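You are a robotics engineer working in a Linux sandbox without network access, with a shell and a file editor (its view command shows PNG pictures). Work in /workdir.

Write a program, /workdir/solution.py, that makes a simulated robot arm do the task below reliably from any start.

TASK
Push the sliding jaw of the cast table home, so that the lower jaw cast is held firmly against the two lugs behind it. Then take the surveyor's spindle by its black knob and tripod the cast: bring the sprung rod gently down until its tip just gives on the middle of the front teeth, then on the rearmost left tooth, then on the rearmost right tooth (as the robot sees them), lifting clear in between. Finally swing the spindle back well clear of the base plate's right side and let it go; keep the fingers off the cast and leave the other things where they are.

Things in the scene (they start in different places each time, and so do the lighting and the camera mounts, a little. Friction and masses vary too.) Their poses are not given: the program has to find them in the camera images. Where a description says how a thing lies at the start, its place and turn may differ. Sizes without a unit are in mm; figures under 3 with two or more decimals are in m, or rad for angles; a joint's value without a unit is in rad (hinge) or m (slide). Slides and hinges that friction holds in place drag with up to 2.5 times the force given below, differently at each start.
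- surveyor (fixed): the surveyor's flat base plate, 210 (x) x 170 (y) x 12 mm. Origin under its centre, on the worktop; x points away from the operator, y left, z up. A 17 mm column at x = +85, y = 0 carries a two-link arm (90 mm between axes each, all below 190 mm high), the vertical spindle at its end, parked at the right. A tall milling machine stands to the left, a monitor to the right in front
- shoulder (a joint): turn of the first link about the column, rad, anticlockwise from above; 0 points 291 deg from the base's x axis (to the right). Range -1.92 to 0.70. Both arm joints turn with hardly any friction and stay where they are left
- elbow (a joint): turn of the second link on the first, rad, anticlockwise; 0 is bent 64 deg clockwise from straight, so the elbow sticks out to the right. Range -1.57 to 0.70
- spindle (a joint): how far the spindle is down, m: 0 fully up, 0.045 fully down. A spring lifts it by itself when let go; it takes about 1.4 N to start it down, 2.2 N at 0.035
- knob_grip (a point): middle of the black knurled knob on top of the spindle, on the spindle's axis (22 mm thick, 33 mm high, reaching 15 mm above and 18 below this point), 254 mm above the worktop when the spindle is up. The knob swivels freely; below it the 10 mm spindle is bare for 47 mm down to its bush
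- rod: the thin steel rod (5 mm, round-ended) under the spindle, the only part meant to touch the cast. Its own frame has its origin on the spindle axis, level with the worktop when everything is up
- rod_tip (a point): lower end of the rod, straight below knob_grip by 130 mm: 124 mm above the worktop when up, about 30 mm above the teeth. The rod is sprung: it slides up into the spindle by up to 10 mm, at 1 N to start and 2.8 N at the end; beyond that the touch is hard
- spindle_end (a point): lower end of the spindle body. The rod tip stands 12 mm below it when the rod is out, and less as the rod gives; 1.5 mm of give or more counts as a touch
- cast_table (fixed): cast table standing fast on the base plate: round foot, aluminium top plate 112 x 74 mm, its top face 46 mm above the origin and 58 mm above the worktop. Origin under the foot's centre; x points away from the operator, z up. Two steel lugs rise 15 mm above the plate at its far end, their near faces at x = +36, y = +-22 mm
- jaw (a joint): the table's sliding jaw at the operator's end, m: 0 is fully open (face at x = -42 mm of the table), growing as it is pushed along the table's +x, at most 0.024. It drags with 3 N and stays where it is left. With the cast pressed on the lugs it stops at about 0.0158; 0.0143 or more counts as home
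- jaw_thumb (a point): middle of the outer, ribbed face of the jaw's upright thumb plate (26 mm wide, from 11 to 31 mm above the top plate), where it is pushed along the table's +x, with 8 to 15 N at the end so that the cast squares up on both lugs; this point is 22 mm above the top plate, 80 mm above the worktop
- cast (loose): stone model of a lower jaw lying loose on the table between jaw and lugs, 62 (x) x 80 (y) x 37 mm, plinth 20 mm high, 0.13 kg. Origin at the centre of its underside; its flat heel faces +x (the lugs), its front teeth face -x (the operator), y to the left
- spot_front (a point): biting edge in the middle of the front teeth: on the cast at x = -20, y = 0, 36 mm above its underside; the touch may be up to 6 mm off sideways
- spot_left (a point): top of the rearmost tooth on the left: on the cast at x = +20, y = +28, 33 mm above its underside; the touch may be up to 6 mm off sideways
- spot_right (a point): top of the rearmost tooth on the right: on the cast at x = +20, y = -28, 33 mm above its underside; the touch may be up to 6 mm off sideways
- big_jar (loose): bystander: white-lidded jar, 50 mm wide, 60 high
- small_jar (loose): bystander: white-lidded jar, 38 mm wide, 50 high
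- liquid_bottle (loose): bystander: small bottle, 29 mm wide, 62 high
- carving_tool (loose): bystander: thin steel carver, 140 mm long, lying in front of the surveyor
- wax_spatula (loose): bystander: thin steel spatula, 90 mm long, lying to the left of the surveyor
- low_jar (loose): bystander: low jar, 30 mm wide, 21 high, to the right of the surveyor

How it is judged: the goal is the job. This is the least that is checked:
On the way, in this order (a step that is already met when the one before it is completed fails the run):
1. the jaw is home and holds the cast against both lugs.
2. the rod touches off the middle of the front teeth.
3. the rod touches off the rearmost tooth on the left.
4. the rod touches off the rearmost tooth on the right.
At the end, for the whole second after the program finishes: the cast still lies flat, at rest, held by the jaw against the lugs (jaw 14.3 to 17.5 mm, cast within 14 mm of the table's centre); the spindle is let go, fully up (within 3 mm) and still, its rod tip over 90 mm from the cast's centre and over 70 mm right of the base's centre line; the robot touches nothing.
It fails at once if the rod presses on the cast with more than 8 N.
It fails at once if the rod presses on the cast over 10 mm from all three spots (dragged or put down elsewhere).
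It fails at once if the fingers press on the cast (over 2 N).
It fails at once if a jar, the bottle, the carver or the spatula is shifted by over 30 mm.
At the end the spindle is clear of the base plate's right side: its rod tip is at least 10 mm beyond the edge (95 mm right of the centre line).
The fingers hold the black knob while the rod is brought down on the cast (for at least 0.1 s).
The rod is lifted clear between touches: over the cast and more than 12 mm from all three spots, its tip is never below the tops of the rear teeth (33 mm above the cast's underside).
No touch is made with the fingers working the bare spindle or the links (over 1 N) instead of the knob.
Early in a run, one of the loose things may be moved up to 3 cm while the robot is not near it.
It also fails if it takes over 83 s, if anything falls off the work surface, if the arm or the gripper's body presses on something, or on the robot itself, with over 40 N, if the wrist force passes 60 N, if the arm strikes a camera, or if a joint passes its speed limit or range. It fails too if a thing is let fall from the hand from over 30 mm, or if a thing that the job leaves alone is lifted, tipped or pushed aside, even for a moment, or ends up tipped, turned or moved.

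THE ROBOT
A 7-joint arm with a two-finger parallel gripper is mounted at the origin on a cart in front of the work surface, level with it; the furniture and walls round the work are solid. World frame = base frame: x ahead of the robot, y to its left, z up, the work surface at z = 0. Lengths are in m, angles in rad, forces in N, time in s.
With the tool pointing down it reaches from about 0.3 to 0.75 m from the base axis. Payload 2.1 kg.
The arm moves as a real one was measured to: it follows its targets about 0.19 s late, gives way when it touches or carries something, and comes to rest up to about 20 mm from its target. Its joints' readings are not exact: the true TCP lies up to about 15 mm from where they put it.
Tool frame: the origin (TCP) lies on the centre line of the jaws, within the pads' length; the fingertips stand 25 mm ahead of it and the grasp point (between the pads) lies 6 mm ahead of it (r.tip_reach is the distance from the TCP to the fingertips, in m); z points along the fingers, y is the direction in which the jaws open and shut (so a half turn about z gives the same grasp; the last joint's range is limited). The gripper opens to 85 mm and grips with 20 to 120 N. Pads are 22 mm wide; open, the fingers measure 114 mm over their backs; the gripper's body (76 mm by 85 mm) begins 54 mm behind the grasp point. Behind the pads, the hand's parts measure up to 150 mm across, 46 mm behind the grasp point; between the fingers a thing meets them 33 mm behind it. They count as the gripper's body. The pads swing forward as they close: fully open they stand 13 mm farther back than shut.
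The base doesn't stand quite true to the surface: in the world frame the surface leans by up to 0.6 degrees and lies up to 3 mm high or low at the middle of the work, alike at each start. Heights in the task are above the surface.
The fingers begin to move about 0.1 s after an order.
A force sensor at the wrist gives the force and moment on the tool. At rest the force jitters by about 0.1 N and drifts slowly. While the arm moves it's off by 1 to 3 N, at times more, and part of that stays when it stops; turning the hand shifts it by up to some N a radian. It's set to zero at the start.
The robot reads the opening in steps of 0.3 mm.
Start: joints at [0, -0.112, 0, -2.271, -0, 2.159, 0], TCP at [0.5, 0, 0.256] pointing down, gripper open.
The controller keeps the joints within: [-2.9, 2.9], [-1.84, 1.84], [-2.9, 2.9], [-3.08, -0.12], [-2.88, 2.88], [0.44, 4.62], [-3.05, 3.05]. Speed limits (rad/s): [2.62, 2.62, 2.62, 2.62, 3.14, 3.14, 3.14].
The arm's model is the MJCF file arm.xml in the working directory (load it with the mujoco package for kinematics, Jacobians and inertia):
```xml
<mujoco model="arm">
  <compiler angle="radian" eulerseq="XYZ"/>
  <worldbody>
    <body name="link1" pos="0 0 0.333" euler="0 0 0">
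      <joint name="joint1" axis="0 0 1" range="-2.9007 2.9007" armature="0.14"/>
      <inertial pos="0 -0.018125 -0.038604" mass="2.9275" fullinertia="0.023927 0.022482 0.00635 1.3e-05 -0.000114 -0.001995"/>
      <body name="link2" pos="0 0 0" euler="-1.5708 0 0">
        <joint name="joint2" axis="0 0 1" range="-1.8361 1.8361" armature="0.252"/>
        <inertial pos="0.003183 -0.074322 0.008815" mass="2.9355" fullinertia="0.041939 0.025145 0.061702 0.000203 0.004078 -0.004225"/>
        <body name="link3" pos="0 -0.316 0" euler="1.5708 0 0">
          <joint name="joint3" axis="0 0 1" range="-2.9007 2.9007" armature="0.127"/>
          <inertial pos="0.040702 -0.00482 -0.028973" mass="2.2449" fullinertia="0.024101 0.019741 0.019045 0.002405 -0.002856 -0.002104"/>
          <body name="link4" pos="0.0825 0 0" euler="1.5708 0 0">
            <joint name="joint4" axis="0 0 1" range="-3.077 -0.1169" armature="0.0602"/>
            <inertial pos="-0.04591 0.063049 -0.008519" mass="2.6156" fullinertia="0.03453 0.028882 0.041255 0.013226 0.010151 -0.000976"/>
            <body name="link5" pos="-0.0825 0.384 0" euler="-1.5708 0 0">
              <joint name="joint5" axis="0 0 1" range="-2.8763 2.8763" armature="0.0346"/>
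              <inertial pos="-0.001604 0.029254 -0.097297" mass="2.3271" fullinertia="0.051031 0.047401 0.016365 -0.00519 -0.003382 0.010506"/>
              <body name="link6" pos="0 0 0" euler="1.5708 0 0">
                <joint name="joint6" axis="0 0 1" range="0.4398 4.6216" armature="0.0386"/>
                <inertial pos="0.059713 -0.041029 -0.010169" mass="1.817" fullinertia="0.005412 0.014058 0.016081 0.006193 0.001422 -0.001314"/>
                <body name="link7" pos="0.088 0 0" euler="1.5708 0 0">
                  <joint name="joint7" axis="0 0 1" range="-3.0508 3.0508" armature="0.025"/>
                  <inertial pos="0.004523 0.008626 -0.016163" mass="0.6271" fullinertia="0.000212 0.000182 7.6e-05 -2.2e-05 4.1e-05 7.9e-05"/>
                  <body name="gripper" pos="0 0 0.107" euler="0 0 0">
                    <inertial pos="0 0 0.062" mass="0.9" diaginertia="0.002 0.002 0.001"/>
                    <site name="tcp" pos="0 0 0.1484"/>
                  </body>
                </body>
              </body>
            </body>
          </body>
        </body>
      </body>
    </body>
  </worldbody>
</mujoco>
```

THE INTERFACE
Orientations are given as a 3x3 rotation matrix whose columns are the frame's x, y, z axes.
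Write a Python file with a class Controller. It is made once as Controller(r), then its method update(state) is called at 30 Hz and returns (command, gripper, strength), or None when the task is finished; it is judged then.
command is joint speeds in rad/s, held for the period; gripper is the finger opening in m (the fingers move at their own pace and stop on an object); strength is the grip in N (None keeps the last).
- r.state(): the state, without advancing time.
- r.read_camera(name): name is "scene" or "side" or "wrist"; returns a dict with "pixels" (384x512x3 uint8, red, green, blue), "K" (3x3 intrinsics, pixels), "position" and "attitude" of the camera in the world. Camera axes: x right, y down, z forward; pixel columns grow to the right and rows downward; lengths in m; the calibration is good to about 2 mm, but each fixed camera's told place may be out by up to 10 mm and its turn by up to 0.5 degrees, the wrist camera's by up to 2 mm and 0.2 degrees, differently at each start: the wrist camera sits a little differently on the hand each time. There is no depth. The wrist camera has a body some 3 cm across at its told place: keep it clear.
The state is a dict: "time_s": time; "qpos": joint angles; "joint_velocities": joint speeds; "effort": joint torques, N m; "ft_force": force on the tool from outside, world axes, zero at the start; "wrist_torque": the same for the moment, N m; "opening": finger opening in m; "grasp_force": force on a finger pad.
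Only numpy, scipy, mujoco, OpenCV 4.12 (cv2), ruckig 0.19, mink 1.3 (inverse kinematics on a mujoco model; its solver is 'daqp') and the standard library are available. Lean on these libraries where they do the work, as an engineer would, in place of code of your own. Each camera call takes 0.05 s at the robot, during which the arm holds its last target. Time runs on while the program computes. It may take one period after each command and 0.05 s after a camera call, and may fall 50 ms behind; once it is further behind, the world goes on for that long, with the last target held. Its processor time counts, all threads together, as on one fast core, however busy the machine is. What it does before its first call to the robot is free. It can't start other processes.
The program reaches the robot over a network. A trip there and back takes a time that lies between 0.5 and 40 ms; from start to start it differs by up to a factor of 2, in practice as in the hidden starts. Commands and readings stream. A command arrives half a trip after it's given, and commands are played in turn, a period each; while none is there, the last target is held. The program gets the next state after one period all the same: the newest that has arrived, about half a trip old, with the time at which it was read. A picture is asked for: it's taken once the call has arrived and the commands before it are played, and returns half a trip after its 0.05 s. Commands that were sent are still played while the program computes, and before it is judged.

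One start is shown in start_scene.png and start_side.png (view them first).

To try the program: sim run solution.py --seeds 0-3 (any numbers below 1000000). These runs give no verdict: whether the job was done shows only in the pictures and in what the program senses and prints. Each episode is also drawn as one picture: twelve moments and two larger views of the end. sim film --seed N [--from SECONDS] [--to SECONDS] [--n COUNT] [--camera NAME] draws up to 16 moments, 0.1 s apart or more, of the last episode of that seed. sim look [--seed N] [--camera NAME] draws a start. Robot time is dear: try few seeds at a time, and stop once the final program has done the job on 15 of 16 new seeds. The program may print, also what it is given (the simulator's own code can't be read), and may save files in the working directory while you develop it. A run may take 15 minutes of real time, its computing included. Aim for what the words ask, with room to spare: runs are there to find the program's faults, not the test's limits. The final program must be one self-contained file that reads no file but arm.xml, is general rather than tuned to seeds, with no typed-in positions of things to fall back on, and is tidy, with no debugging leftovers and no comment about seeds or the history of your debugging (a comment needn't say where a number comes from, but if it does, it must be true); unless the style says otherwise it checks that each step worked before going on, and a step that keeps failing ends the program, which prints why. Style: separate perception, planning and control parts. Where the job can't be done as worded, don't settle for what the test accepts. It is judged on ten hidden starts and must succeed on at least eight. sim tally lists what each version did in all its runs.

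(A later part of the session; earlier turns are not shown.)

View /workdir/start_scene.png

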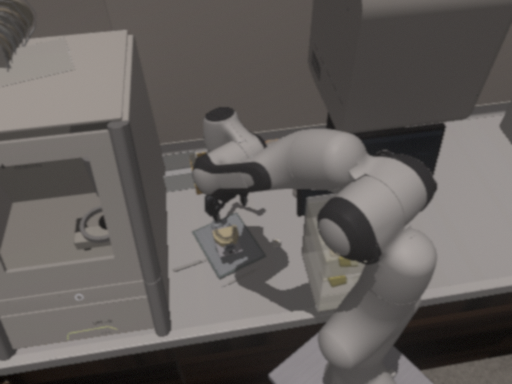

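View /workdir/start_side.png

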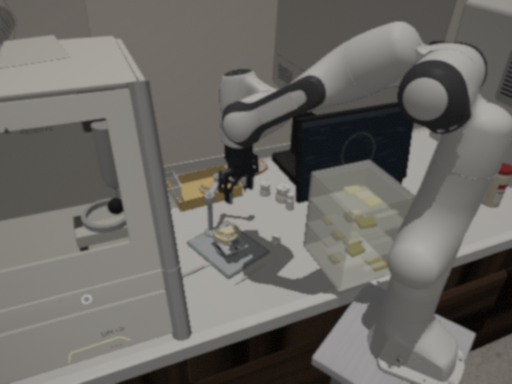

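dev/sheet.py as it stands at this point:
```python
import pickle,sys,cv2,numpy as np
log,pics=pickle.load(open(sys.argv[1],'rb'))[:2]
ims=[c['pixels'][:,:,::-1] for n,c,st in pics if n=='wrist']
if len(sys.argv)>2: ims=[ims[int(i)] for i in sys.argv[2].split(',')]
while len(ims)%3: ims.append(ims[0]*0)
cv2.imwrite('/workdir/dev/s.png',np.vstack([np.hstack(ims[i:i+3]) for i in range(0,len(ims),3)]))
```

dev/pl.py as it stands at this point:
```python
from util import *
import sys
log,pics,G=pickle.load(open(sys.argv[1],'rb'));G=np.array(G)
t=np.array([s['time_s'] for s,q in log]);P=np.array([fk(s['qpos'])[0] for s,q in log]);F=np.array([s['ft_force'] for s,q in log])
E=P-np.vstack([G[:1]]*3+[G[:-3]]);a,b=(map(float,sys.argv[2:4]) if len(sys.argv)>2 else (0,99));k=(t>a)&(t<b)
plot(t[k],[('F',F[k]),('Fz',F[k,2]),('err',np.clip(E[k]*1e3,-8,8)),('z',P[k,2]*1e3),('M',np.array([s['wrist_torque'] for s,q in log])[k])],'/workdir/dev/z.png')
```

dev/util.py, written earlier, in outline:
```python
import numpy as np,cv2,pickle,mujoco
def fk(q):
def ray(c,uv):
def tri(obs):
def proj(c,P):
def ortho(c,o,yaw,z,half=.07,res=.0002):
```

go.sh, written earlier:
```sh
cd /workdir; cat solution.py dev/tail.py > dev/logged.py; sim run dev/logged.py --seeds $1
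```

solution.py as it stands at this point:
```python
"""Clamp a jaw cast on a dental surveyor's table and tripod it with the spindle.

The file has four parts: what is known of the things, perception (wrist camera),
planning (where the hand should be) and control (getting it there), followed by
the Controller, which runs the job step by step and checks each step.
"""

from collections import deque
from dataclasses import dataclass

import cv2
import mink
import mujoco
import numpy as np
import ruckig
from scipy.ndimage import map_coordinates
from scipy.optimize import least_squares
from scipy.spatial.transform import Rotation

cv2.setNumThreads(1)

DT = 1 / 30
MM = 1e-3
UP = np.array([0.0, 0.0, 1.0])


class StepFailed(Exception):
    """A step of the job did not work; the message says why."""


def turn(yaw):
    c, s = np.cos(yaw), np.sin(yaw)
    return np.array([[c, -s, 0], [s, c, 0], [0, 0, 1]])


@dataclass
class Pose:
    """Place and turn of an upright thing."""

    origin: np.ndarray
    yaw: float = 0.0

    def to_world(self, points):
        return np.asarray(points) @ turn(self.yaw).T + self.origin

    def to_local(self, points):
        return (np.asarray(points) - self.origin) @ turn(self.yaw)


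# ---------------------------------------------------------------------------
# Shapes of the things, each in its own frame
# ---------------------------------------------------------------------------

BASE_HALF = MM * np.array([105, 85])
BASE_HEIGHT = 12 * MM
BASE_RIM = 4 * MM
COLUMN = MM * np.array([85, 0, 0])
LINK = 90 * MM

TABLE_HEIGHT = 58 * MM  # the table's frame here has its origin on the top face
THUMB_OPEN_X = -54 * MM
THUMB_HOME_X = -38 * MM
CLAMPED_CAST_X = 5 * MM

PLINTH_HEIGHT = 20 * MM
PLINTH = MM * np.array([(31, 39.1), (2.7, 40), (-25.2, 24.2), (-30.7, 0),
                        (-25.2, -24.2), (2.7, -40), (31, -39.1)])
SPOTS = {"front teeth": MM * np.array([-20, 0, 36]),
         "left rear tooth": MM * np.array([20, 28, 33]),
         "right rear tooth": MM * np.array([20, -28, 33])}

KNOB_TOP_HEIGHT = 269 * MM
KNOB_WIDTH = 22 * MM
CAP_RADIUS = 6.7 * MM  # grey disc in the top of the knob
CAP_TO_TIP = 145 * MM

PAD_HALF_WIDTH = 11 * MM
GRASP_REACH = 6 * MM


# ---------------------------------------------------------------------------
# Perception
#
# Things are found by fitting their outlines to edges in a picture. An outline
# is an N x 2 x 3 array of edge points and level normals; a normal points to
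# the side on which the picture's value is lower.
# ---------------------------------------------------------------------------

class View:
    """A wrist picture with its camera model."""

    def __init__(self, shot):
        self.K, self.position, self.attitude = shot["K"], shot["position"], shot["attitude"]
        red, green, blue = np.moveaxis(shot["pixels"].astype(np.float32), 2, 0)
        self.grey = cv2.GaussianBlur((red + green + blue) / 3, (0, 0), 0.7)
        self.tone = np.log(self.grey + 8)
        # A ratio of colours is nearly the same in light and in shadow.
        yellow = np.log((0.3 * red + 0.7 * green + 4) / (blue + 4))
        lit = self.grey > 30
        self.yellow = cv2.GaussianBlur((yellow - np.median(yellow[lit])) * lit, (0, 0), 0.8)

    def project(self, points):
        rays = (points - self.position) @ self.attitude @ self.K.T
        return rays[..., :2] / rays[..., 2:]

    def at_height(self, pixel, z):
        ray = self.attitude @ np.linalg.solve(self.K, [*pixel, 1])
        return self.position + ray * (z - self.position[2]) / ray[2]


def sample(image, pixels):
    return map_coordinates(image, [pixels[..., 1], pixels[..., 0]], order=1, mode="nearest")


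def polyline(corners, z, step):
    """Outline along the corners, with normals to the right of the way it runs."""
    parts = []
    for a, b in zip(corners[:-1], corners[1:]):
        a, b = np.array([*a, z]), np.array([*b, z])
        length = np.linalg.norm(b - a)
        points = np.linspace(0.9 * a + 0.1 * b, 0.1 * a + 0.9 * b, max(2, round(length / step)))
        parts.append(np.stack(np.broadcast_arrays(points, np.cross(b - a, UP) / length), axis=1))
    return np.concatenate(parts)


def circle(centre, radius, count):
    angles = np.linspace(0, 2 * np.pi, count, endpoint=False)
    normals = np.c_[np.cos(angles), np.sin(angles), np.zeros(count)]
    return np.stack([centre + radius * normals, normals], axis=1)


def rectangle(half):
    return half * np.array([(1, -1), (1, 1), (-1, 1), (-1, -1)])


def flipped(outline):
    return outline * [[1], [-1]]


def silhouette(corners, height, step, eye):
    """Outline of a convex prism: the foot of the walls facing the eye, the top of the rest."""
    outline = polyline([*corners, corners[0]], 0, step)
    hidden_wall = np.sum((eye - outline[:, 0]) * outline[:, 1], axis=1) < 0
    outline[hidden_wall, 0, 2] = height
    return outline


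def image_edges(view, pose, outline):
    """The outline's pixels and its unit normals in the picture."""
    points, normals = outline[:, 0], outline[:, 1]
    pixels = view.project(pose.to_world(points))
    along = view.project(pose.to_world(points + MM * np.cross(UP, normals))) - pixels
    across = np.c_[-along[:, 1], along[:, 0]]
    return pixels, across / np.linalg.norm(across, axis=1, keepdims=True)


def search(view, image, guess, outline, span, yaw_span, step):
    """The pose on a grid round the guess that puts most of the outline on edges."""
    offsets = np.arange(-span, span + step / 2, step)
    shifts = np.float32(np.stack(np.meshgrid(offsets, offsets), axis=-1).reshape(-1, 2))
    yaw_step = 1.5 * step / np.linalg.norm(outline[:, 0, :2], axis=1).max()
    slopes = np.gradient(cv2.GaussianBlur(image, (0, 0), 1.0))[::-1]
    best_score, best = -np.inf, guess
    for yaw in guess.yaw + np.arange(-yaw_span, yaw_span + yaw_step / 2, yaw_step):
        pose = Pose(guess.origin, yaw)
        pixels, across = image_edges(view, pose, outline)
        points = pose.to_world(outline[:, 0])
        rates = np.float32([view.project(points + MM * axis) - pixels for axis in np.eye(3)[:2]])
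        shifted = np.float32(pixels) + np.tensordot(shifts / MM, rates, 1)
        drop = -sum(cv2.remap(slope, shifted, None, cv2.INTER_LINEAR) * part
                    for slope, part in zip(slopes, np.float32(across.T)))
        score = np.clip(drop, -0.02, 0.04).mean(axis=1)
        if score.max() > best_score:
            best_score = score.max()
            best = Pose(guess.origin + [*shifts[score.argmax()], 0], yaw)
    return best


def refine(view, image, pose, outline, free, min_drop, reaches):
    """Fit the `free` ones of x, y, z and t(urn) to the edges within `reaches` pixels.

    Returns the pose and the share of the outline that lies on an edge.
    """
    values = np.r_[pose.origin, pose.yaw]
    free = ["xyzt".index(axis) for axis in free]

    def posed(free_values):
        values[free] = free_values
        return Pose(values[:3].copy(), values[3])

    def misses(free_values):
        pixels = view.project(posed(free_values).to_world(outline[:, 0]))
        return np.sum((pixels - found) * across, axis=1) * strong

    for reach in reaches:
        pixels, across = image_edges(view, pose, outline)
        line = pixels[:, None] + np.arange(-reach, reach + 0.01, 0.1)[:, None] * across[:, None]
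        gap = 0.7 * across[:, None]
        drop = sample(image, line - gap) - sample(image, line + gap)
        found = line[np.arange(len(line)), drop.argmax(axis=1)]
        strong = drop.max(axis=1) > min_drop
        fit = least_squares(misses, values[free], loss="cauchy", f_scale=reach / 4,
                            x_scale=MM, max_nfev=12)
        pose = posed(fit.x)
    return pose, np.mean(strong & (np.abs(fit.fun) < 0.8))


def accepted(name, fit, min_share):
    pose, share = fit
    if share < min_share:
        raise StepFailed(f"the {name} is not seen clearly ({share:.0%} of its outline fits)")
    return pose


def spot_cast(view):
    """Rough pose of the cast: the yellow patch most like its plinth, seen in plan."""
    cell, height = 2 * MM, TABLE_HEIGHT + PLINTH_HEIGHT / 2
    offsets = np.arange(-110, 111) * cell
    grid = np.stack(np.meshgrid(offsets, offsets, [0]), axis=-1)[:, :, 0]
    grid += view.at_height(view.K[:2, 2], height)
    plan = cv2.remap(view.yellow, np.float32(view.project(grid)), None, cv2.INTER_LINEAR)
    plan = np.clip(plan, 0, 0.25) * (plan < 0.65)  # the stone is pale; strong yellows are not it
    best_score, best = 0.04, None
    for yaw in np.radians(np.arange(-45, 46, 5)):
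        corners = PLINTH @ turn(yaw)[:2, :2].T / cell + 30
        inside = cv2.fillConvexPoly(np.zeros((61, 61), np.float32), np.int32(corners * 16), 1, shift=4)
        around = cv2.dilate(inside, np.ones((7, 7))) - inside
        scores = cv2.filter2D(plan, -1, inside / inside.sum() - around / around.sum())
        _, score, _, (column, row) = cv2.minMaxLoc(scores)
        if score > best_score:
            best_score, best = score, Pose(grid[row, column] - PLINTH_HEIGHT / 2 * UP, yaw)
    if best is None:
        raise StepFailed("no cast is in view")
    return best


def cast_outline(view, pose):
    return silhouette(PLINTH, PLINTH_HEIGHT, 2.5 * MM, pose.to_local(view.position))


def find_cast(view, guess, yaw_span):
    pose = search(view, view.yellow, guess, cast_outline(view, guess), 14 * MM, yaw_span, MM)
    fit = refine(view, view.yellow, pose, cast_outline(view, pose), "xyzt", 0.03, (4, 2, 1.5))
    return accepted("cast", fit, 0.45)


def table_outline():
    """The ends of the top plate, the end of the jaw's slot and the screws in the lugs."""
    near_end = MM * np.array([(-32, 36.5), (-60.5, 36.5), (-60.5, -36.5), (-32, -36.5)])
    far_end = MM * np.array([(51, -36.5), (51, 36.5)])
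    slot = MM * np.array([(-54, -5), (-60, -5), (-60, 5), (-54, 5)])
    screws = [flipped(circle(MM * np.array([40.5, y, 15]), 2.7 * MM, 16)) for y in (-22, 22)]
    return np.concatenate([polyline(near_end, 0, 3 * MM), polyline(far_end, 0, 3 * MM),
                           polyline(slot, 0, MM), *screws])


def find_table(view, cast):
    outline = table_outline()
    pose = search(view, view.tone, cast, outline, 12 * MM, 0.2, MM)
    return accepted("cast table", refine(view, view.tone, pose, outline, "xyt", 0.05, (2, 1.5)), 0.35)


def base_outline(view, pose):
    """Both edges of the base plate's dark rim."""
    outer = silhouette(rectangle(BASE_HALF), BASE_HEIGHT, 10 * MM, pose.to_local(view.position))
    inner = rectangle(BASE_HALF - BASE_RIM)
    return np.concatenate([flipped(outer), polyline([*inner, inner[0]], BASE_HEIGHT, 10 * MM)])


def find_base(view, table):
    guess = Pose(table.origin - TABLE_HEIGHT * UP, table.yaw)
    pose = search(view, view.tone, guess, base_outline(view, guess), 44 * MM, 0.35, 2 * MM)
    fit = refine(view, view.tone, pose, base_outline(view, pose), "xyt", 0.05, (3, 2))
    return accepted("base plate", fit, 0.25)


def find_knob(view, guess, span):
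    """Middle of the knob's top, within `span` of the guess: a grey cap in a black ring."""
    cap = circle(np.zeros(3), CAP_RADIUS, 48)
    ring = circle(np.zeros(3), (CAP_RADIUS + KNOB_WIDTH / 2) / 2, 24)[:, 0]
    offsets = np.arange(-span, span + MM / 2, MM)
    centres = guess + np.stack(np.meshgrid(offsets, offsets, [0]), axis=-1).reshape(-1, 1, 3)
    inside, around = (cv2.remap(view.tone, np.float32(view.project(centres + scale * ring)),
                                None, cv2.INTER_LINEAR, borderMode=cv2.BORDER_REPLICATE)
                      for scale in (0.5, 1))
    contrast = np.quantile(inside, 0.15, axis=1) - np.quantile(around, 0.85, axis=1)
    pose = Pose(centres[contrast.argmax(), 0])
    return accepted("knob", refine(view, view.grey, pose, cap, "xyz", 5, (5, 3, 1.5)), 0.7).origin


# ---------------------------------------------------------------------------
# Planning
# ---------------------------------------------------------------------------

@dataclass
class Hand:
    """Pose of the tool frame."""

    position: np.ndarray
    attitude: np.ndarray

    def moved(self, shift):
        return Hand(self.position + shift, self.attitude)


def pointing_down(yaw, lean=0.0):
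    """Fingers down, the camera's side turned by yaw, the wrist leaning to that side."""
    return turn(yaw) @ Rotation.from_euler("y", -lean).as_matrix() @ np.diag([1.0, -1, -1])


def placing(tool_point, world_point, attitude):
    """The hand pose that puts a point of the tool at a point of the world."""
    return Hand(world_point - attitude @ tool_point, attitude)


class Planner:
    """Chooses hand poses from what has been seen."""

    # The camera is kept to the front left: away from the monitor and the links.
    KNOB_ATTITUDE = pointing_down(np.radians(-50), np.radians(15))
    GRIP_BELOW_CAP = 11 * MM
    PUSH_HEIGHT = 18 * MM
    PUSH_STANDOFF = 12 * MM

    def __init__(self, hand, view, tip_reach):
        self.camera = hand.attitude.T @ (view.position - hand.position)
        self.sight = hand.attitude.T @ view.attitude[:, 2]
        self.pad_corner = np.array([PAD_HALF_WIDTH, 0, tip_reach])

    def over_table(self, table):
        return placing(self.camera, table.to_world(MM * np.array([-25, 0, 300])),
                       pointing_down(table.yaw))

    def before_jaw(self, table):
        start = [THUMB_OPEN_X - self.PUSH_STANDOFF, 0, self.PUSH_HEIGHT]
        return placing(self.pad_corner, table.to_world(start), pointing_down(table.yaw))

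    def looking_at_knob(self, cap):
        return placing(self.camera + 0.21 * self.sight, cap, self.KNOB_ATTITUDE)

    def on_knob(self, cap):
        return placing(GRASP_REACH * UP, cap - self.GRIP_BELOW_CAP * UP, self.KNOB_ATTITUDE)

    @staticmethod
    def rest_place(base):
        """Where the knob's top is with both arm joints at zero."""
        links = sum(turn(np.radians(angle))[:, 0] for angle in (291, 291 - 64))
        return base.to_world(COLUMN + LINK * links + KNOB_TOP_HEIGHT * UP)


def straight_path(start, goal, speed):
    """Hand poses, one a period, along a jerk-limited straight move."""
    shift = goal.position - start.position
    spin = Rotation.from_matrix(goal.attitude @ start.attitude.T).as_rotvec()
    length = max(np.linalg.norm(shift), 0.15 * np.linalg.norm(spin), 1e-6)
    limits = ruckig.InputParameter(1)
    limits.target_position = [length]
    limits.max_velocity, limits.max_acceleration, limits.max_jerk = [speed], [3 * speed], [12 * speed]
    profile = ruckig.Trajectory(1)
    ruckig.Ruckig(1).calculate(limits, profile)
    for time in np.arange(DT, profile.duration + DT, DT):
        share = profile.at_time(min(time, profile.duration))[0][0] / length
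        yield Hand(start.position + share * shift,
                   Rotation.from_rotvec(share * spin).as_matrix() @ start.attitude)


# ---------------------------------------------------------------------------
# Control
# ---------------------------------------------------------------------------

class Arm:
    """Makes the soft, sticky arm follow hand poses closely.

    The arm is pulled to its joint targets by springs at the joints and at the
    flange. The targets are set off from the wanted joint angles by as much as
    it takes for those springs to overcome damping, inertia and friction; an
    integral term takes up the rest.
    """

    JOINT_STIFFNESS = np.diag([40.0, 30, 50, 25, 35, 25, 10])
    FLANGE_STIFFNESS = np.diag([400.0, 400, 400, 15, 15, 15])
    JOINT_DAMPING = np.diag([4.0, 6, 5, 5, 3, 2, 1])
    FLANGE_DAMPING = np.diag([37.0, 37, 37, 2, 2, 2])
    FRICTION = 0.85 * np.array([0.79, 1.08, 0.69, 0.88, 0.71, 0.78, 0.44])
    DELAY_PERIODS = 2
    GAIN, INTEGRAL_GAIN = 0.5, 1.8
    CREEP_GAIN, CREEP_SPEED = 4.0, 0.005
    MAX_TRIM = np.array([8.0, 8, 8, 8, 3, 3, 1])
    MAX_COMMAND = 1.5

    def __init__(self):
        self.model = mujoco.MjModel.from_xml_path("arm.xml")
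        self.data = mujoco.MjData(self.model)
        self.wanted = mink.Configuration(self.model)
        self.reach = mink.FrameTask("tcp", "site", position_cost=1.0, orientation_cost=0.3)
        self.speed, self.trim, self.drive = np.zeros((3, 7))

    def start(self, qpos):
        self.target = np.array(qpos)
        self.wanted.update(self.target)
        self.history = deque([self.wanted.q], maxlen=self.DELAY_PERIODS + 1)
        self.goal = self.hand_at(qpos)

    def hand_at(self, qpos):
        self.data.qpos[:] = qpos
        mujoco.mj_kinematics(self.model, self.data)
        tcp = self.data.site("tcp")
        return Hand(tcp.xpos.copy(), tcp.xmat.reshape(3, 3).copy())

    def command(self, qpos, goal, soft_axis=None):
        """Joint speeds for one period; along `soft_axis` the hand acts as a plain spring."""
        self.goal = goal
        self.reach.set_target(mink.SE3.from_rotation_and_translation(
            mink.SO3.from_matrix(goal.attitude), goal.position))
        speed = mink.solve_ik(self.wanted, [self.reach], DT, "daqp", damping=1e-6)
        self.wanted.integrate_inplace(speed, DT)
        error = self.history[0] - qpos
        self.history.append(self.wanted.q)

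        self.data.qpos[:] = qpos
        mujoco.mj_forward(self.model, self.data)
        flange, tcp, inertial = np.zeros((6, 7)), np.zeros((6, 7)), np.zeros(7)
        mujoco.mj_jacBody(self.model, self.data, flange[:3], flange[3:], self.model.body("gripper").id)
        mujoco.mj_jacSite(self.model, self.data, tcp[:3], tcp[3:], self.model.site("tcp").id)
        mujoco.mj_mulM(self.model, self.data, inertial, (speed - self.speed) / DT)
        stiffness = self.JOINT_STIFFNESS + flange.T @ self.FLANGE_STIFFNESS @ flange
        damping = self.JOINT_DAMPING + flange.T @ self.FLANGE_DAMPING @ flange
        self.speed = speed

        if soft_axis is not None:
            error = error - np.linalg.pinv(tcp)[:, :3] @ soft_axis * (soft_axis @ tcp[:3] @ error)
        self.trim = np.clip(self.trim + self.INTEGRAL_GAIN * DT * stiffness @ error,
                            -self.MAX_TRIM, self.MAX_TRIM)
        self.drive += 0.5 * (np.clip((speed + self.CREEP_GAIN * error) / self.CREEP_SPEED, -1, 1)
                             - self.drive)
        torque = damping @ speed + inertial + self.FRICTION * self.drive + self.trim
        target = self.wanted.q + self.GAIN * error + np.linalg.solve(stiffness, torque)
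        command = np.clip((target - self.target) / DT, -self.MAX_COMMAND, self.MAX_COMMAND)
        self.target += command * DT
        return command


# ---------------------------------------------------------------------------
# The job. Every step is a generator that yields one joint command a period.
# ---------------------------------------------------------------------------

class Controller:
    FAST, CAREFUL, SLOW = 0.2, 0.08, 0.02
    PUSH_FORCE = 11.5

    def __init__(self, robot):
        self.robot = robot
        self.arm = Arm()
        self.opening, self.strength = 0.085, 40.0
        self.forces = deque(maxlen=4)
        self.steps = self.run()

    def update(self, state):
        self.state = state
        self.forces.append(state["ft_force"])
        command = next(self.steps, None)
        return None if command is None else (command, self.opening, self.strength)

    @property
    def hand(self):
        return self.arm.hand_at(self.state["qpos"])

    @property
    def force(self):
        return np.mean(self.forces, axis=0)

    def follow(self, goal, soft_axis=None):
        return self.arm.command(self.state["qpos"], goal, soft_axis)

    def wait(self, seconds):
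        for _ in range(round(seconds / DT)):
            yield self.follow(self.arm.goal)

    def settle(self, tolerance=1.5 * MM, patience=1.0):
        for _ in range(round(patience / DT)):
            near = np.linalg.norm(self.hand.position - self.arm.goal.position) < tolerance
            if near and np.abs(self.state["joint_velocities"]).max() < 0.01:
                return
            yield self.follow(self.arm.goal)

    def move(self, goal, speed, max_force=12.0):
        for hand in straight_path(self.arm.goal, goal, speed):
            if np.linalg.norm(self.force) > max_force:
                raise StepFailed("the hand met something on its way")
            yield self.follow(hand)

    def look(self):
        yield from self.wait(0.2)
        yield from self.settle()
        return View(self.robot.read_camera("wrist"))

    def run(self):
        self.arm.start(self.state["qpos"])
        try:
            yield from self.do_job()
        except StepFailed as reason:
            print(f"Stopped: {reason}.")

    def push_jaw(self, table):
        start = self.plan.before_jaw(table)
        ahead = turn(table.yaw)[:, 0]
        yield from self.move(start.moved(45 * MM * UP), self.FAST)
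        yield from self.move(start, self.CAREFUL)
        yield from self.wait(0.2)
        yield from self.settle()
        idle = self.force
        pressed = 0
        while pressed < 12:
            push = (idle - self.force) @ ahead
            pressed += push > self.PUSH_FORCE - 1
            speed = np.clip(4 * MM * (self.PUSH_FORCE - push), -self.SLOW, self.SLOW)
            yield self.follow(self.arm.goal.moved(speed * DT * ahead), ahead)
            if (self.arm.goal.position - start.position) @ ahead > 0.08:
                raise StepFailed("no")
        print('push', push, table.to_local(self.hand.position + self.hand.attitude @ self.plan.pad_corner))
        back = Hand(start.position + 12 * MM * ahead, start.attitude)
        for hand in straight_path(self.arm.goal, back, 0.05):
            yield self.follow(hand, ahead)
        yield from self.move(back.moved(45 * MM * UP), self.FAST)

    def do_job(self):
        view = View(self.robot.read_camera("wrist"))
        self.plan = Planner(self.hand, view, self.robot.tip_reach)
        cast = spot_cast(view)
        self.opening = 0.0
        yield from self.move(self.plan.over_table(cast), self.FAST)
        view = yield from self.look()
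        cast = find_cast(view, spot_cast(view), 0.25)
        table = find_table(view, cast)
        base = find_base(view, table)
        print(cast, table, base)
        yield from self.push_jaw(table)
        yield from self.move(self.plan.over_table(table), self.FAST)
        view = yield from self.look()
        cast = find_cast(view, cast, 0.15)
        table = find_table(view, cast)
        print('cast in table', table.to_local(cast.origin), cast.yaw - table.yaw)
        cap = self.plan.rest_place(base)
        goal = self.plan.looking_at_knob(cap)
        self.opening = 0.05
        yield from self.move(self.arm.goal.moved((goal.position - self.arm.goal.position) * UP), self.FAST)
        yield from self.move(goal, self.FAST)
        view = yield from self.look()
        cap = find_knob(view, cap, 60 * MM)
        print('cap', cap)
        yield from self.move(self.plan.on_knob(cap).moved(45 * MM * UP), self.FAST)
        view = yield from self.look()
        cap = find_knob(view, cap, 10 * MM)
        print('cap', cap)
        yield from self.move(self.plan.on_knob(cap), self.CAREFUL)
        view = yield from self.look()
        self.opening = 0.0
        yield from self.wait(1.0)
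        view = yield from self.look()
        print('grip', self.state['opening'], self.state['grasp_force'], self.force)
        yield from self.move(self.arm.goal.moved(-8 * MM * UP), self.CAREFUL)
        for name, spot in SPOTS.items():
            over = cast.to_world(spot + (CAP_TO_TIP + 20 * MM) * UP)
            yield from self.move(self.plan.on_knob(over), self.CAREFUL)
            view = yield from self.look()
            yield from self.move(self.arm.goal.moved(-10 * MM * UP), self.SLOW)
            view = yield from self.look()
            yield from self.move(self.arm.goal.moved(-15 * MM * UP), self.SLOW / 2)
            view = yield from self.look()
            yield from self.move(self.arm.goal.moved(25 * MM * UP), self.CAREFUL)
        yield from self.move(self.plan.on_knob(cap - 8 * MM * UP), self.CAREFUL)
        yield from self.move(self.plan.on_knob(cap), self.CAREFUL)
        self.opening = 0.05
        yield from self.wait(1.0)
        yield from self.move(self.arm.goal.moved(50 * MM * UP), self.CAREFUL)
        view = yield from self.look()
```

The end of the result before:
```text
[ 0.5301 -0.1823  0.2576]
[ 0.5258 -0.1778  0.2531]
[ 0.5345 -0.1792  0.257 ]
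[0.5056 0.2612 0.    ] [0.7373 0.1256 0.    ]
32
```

```bash
cd /workdir; sed -i 's/CAP_RADIUS = 6.7/CAP_RADIUS = 6.2/' solution.py; sh dev/go.sh 0
```

```text
seed 0: ran (47.46 s, 0.67 s of it while the program computed)
  peaks (forces smoothed over 0.04 s; joint_speed as a share of its limit): {'wrist_N': 13.46, 'joint_speed': 0.28}
  printed:
    Pose(origin=array([ 0.5218, -0.0213,  0.0611]), yaw=np.float64(-0.22654437954551218)) Pose(origin=array([ 0.5222, -0.0246,  0.0611]), yaw=np.float64(-0.17455659545115623)) Pose(origin=array([ 0.5352, -0.04  ,  0.0031]), yaw=np.float64(-0.2888455034104926))
    push 11.072618136169213 [-0.0427  0.0008  0.018 ]
    cast in table [0.0037 0.0031 0.    ] -0.002863339448025526
    cap [ 0.5294 -0.1759  0.2738]
    cap [ 0.5291 -0.1743  0.2749]
    grip 0.020502 42.5144567836287 [ 0.3721 -0.1186  0.659 ]
    /workdir/dev/data/r_59462.pkl
seed 0 drawn, picture: /workdir/pics/film_2_0.png
1 run
```

```bash
cd /workdir/dev; python sheet.py data/r_59462.pkl 1,2,3,4,5,6,7,8,9,10,12,15; python pl.py data/r_59462.pkl
```

View /workdir/dev/s.png

View /workdir/dev/z.png

View /workdir/pics/film_2_0.png

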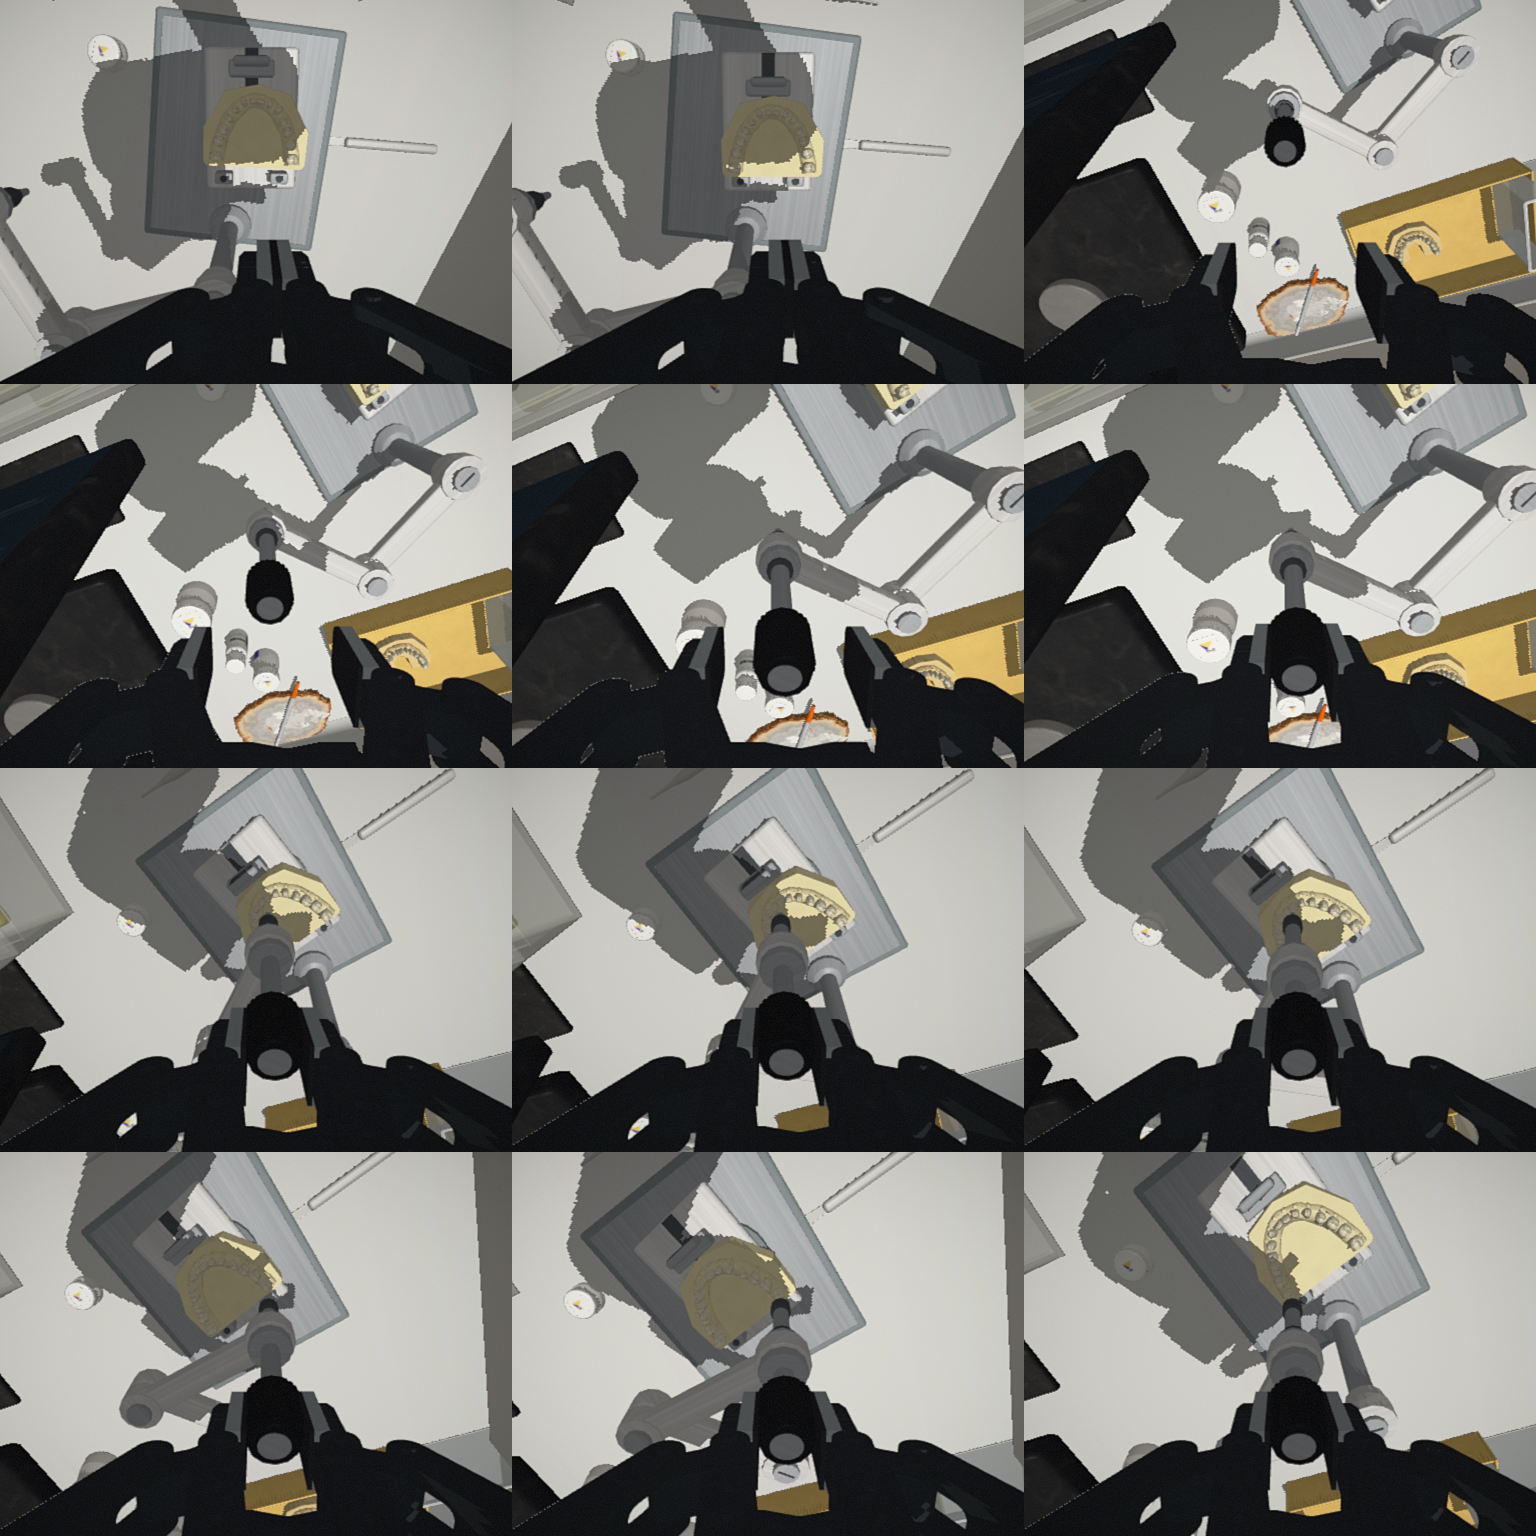

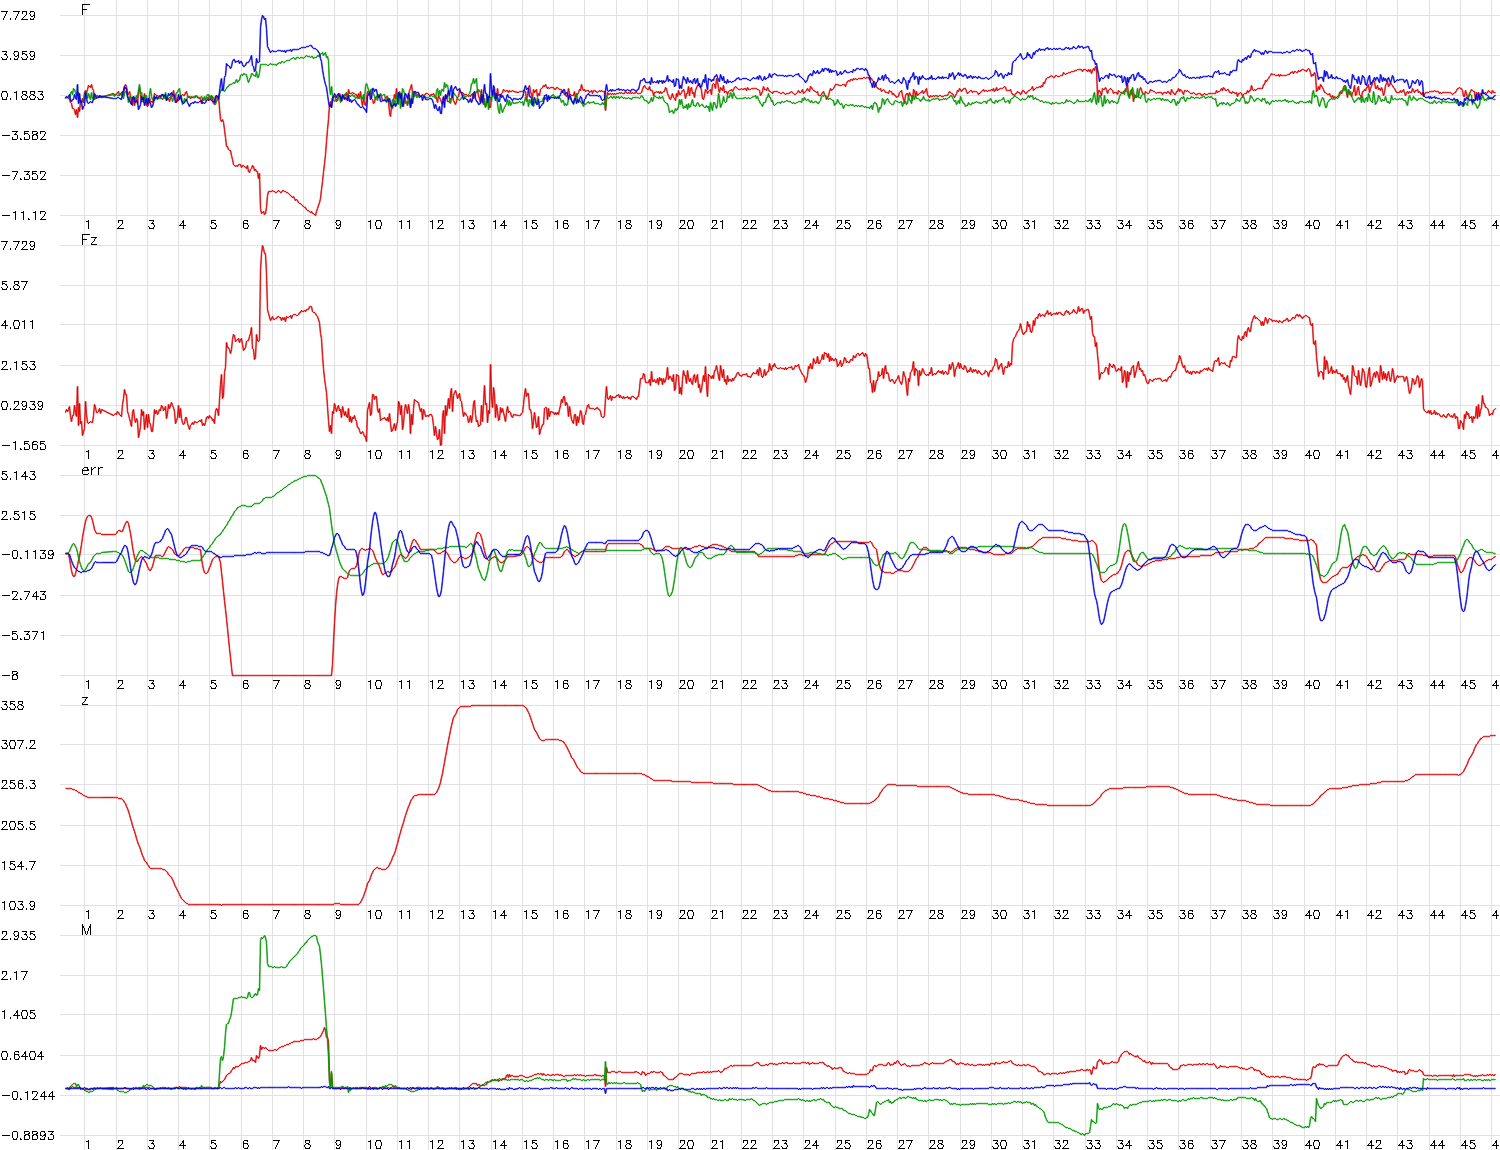

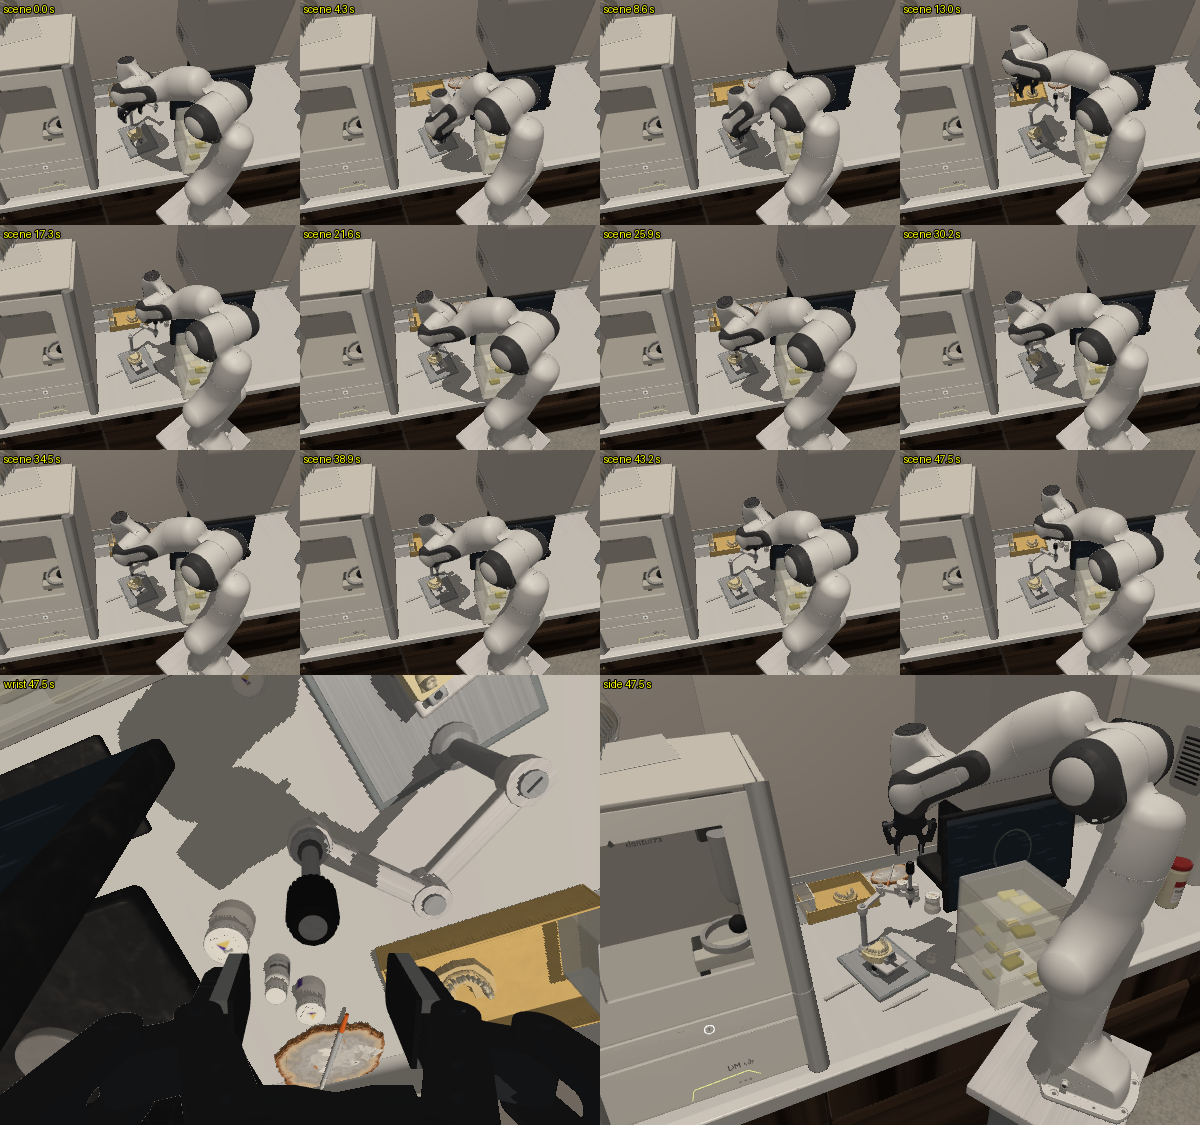

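```bash
cd /workdir/dev; python - <<'E'
from util import *
log,pics,G=pickle.load(open('data/r_59462.pkl','rb'));w=[c for n,c,st in pics]
def cr(i,x,y,s=32): return cv2.resize(((w[i]['pixels'][y-s:y+s,x-s:x+s,::-1]/255.)**.6*255).astype('u1'),(512,512),interpolation=cv2.INTER_CUBIC)
ims=[cr(i,268,155) for i in (7,8,9,11,12,14)]+[cr(2,258,120,75),cr(2,5+32,205),cr(1,255,110,75)]
cv2.imwrite('s.png',np.vstack([np.hstack(ims[i:i+3]) for i in (0,3,6)]))
E
```

View /workdir/dev/s.png

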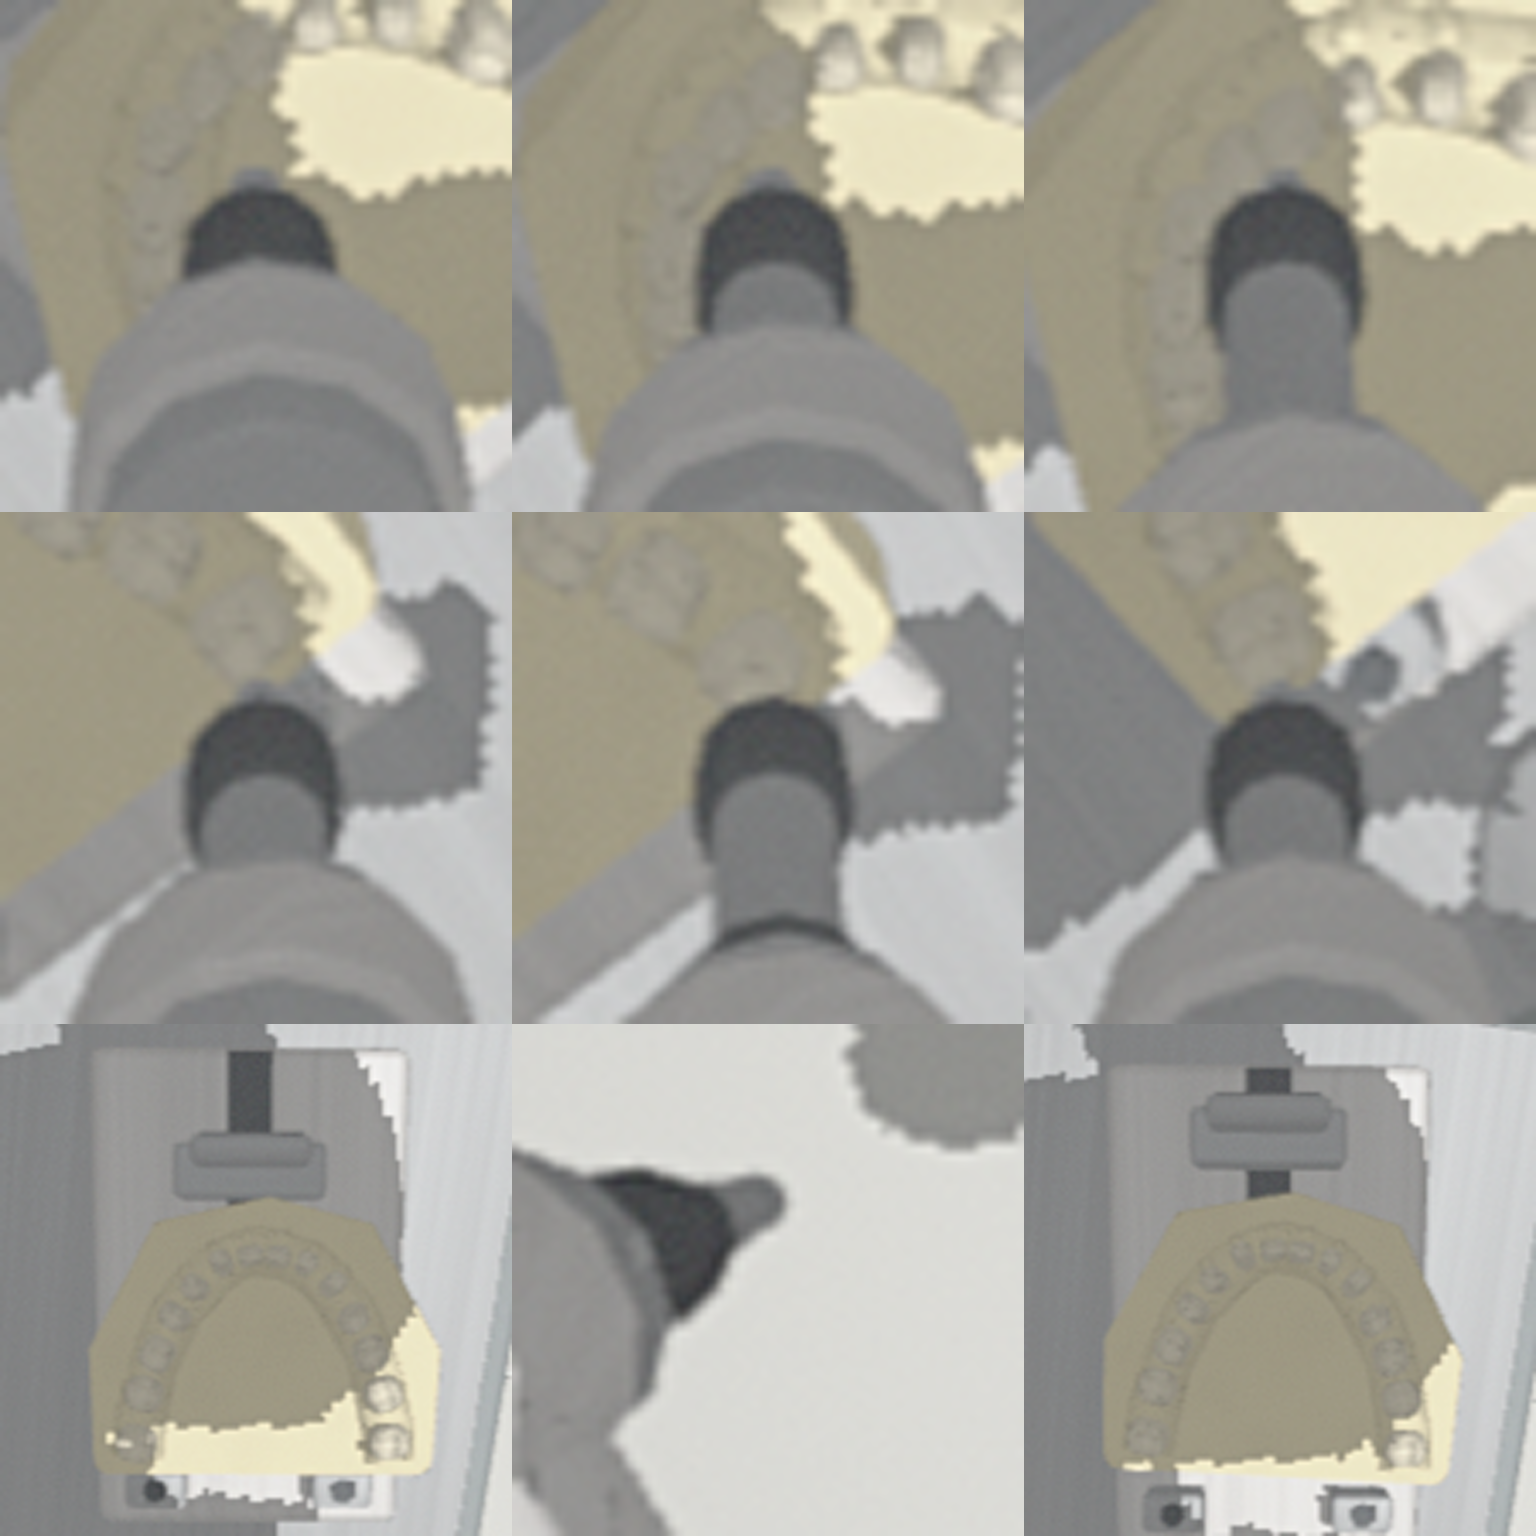

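```bash
cd /workdir/dev; cat > cal.py <<'E'
import sys;sys.path.insert(0,'..')
from util import *
from solution import *
import solution as S
log,pics,G=pickle.load(open('data/r_59462.pkl','rb'));w=[c for n,c,st in pics]
print([find_knob(View(w[i]),np.array([.529,-.175,.274]),.01) for i in (3,4,5,6,16)])
cast0=Pose(np.array([.526,-.022,.061]),-.177)
for i in range(7,16):
    v=View(w[i]);p,R=fk(pics[i][2]['qpos']);cap=find_knob(v,p+R@[0,0,.006]+[0,0,.011],.008)
    # rod end from its topmost pixel
    d0=v.project(cap-.1425*UP)
    print(i,'cap in tool',R.T@(cap-p)*1e3,'tip px if plumb',d0)
    if i in (7,8):
        x=268;col=v.yellow[136:150,x-1:x+2].mean(1);print(col.round(2),v.grey[136:150,x].round())
    # base plate 6 dof
    b=Pose(np.array([.537,-.039,.003]),-.289);b=search(v,v.tone,b,base_outline(v,b),.012,.03,.001)
    o=base_outline(v,b)[:60];o=flipped(silhouette(rectangle(BASE_HALF),BASE_HEIGHT,.005,b.to_local(v.position)));x=np.zeros(6)
    for reach in (4,2,1.5):
        W=lambda x:b.to_world(Rotation.from_rotvec(x[3:]).apply(o[:,0])+x[:3])
        _,ac=image_edges(v,b,o);px=v.project(W(x));line=px[:,None]+np.arange(-reach,reach,.1)[:,None]*ac[:,None];dr=sample(v.grey,line-.7*ac[:,None])-sample(v.grey,line+.7*ac[:,None]);f=line[np.arange(len(o)),dr.argmax(1)];ok=(dr.max(1)>5)&(px[:,1]>2)
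        r=least_squares(lambda x:((v.project(W(x))-f)*ac).sum(1)*ok,x,loss='cauchy',f_scale=.3,x_scale=1e-3);x=r.x
    up=turn(b.yaw)@Rotation.from_rotvec(x[3:]).apply(UP);print('   plate up',up,'tip px',v.project(cap-.1425*up),np.median(abs(r.fun[ok])))
E
python cal.py
```

```text
[array([ 0.5294, -0.1759,  0.2738]), array([ 0.5292, -0.1744,  0.2749]), array([ 0.5284, -0.1725,  0.2758]), array([ 0.5296, -0.1722,  0.2757]), array([ 0.5293, -0.1748,  0.2754])]
7 cap in tool [ 1.4733 -0.9387 -4.7551] tip px if plumb [264.7212 141.9568]
[ 0.23  0.23  0.22  0.22  0.23  0.24  0.23  0.16  0.04 -0.04 -0.06 -0.08 -0.08 -0.08] [ 99.  98.  99. 100. 100. 100. 100.  96.  83.  71.  54.  38.  35.  35.]
   plate up [-0.0287  0.0031  0.9996] tip px [268.7876 146.0021] 0.12849389479915604
8 cap in tool [ 1.4313 -0.8745 -4.7527] tip px if plumb [264.9913 142.04  ]
[ 0.12  0.13  0.16  0.2   0.22  0.23  0.22  0.16  0.04 -0.03 -0.06 -0.08 -0.09 -0.1 ] [103. 103. 103. 101. 100. 100. 100.  96.  84.  72.  55.  39.  34.  35.]
   plate up [-0.0291  0.0031  0.9996] tip px [269.1095 146.1296] 0.10527474665771638
9 cap in tool [ 1.7364 -0.9909 -4.3957] tip px if plumb [264.832  142.1581]
   plate up [-0.0301  0.0043  0.9995] tip px [268.946  146.5431] 0.11297979529132139
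10 cap in tool [ 1.3784 -0.8531 -4.8043] tip px if plumb [264.7787 141.9668]
   plate up [-0.0257  0.0087  0.9996] tip px [267.6151 146.4563] 0.12670745168968023
11 cap in tool [ 1.565  -0.8527 -4.5123] tip px if plumb [265.0087 142.1849]
   plate up [-0.0279  0.0087  0.9996] tip px [268.1785 146.9414] 0.157159745405851
12 cap in tool [ 1.6396 -1.0171 -4.6074] tip px if plumb [264.795  141.9313]
   plate up [-0.0254  0.0062  0.9997] tip px [267.9095 146.0172] 0.12303117519757147
13 cap in tool [ 1.404  -0.8916 -4.6702] tip px if plumb [265.3073 142.0632]
   plate up [-0.0268  0.01    0.9996] tip px [268.1415 146.8935] 0.10398642357938138
14 cap in tool [ 1.4425 -0.9474 -4.5979] tip px if plumb [265.0405 142.103 ]
   plate up [-0.0287  0.0107  0.9995] tip px [268.0679 147.272 ] 0.1018818190528272
15 cap in tool [ 1.5101 -1.0478 -4.8101] tip px if plumb [264.8168 141.7438]
   plate up [-0.0225  0.002   0.9997] tip px [268.0644 144.8494] 0.10737928295764786
```

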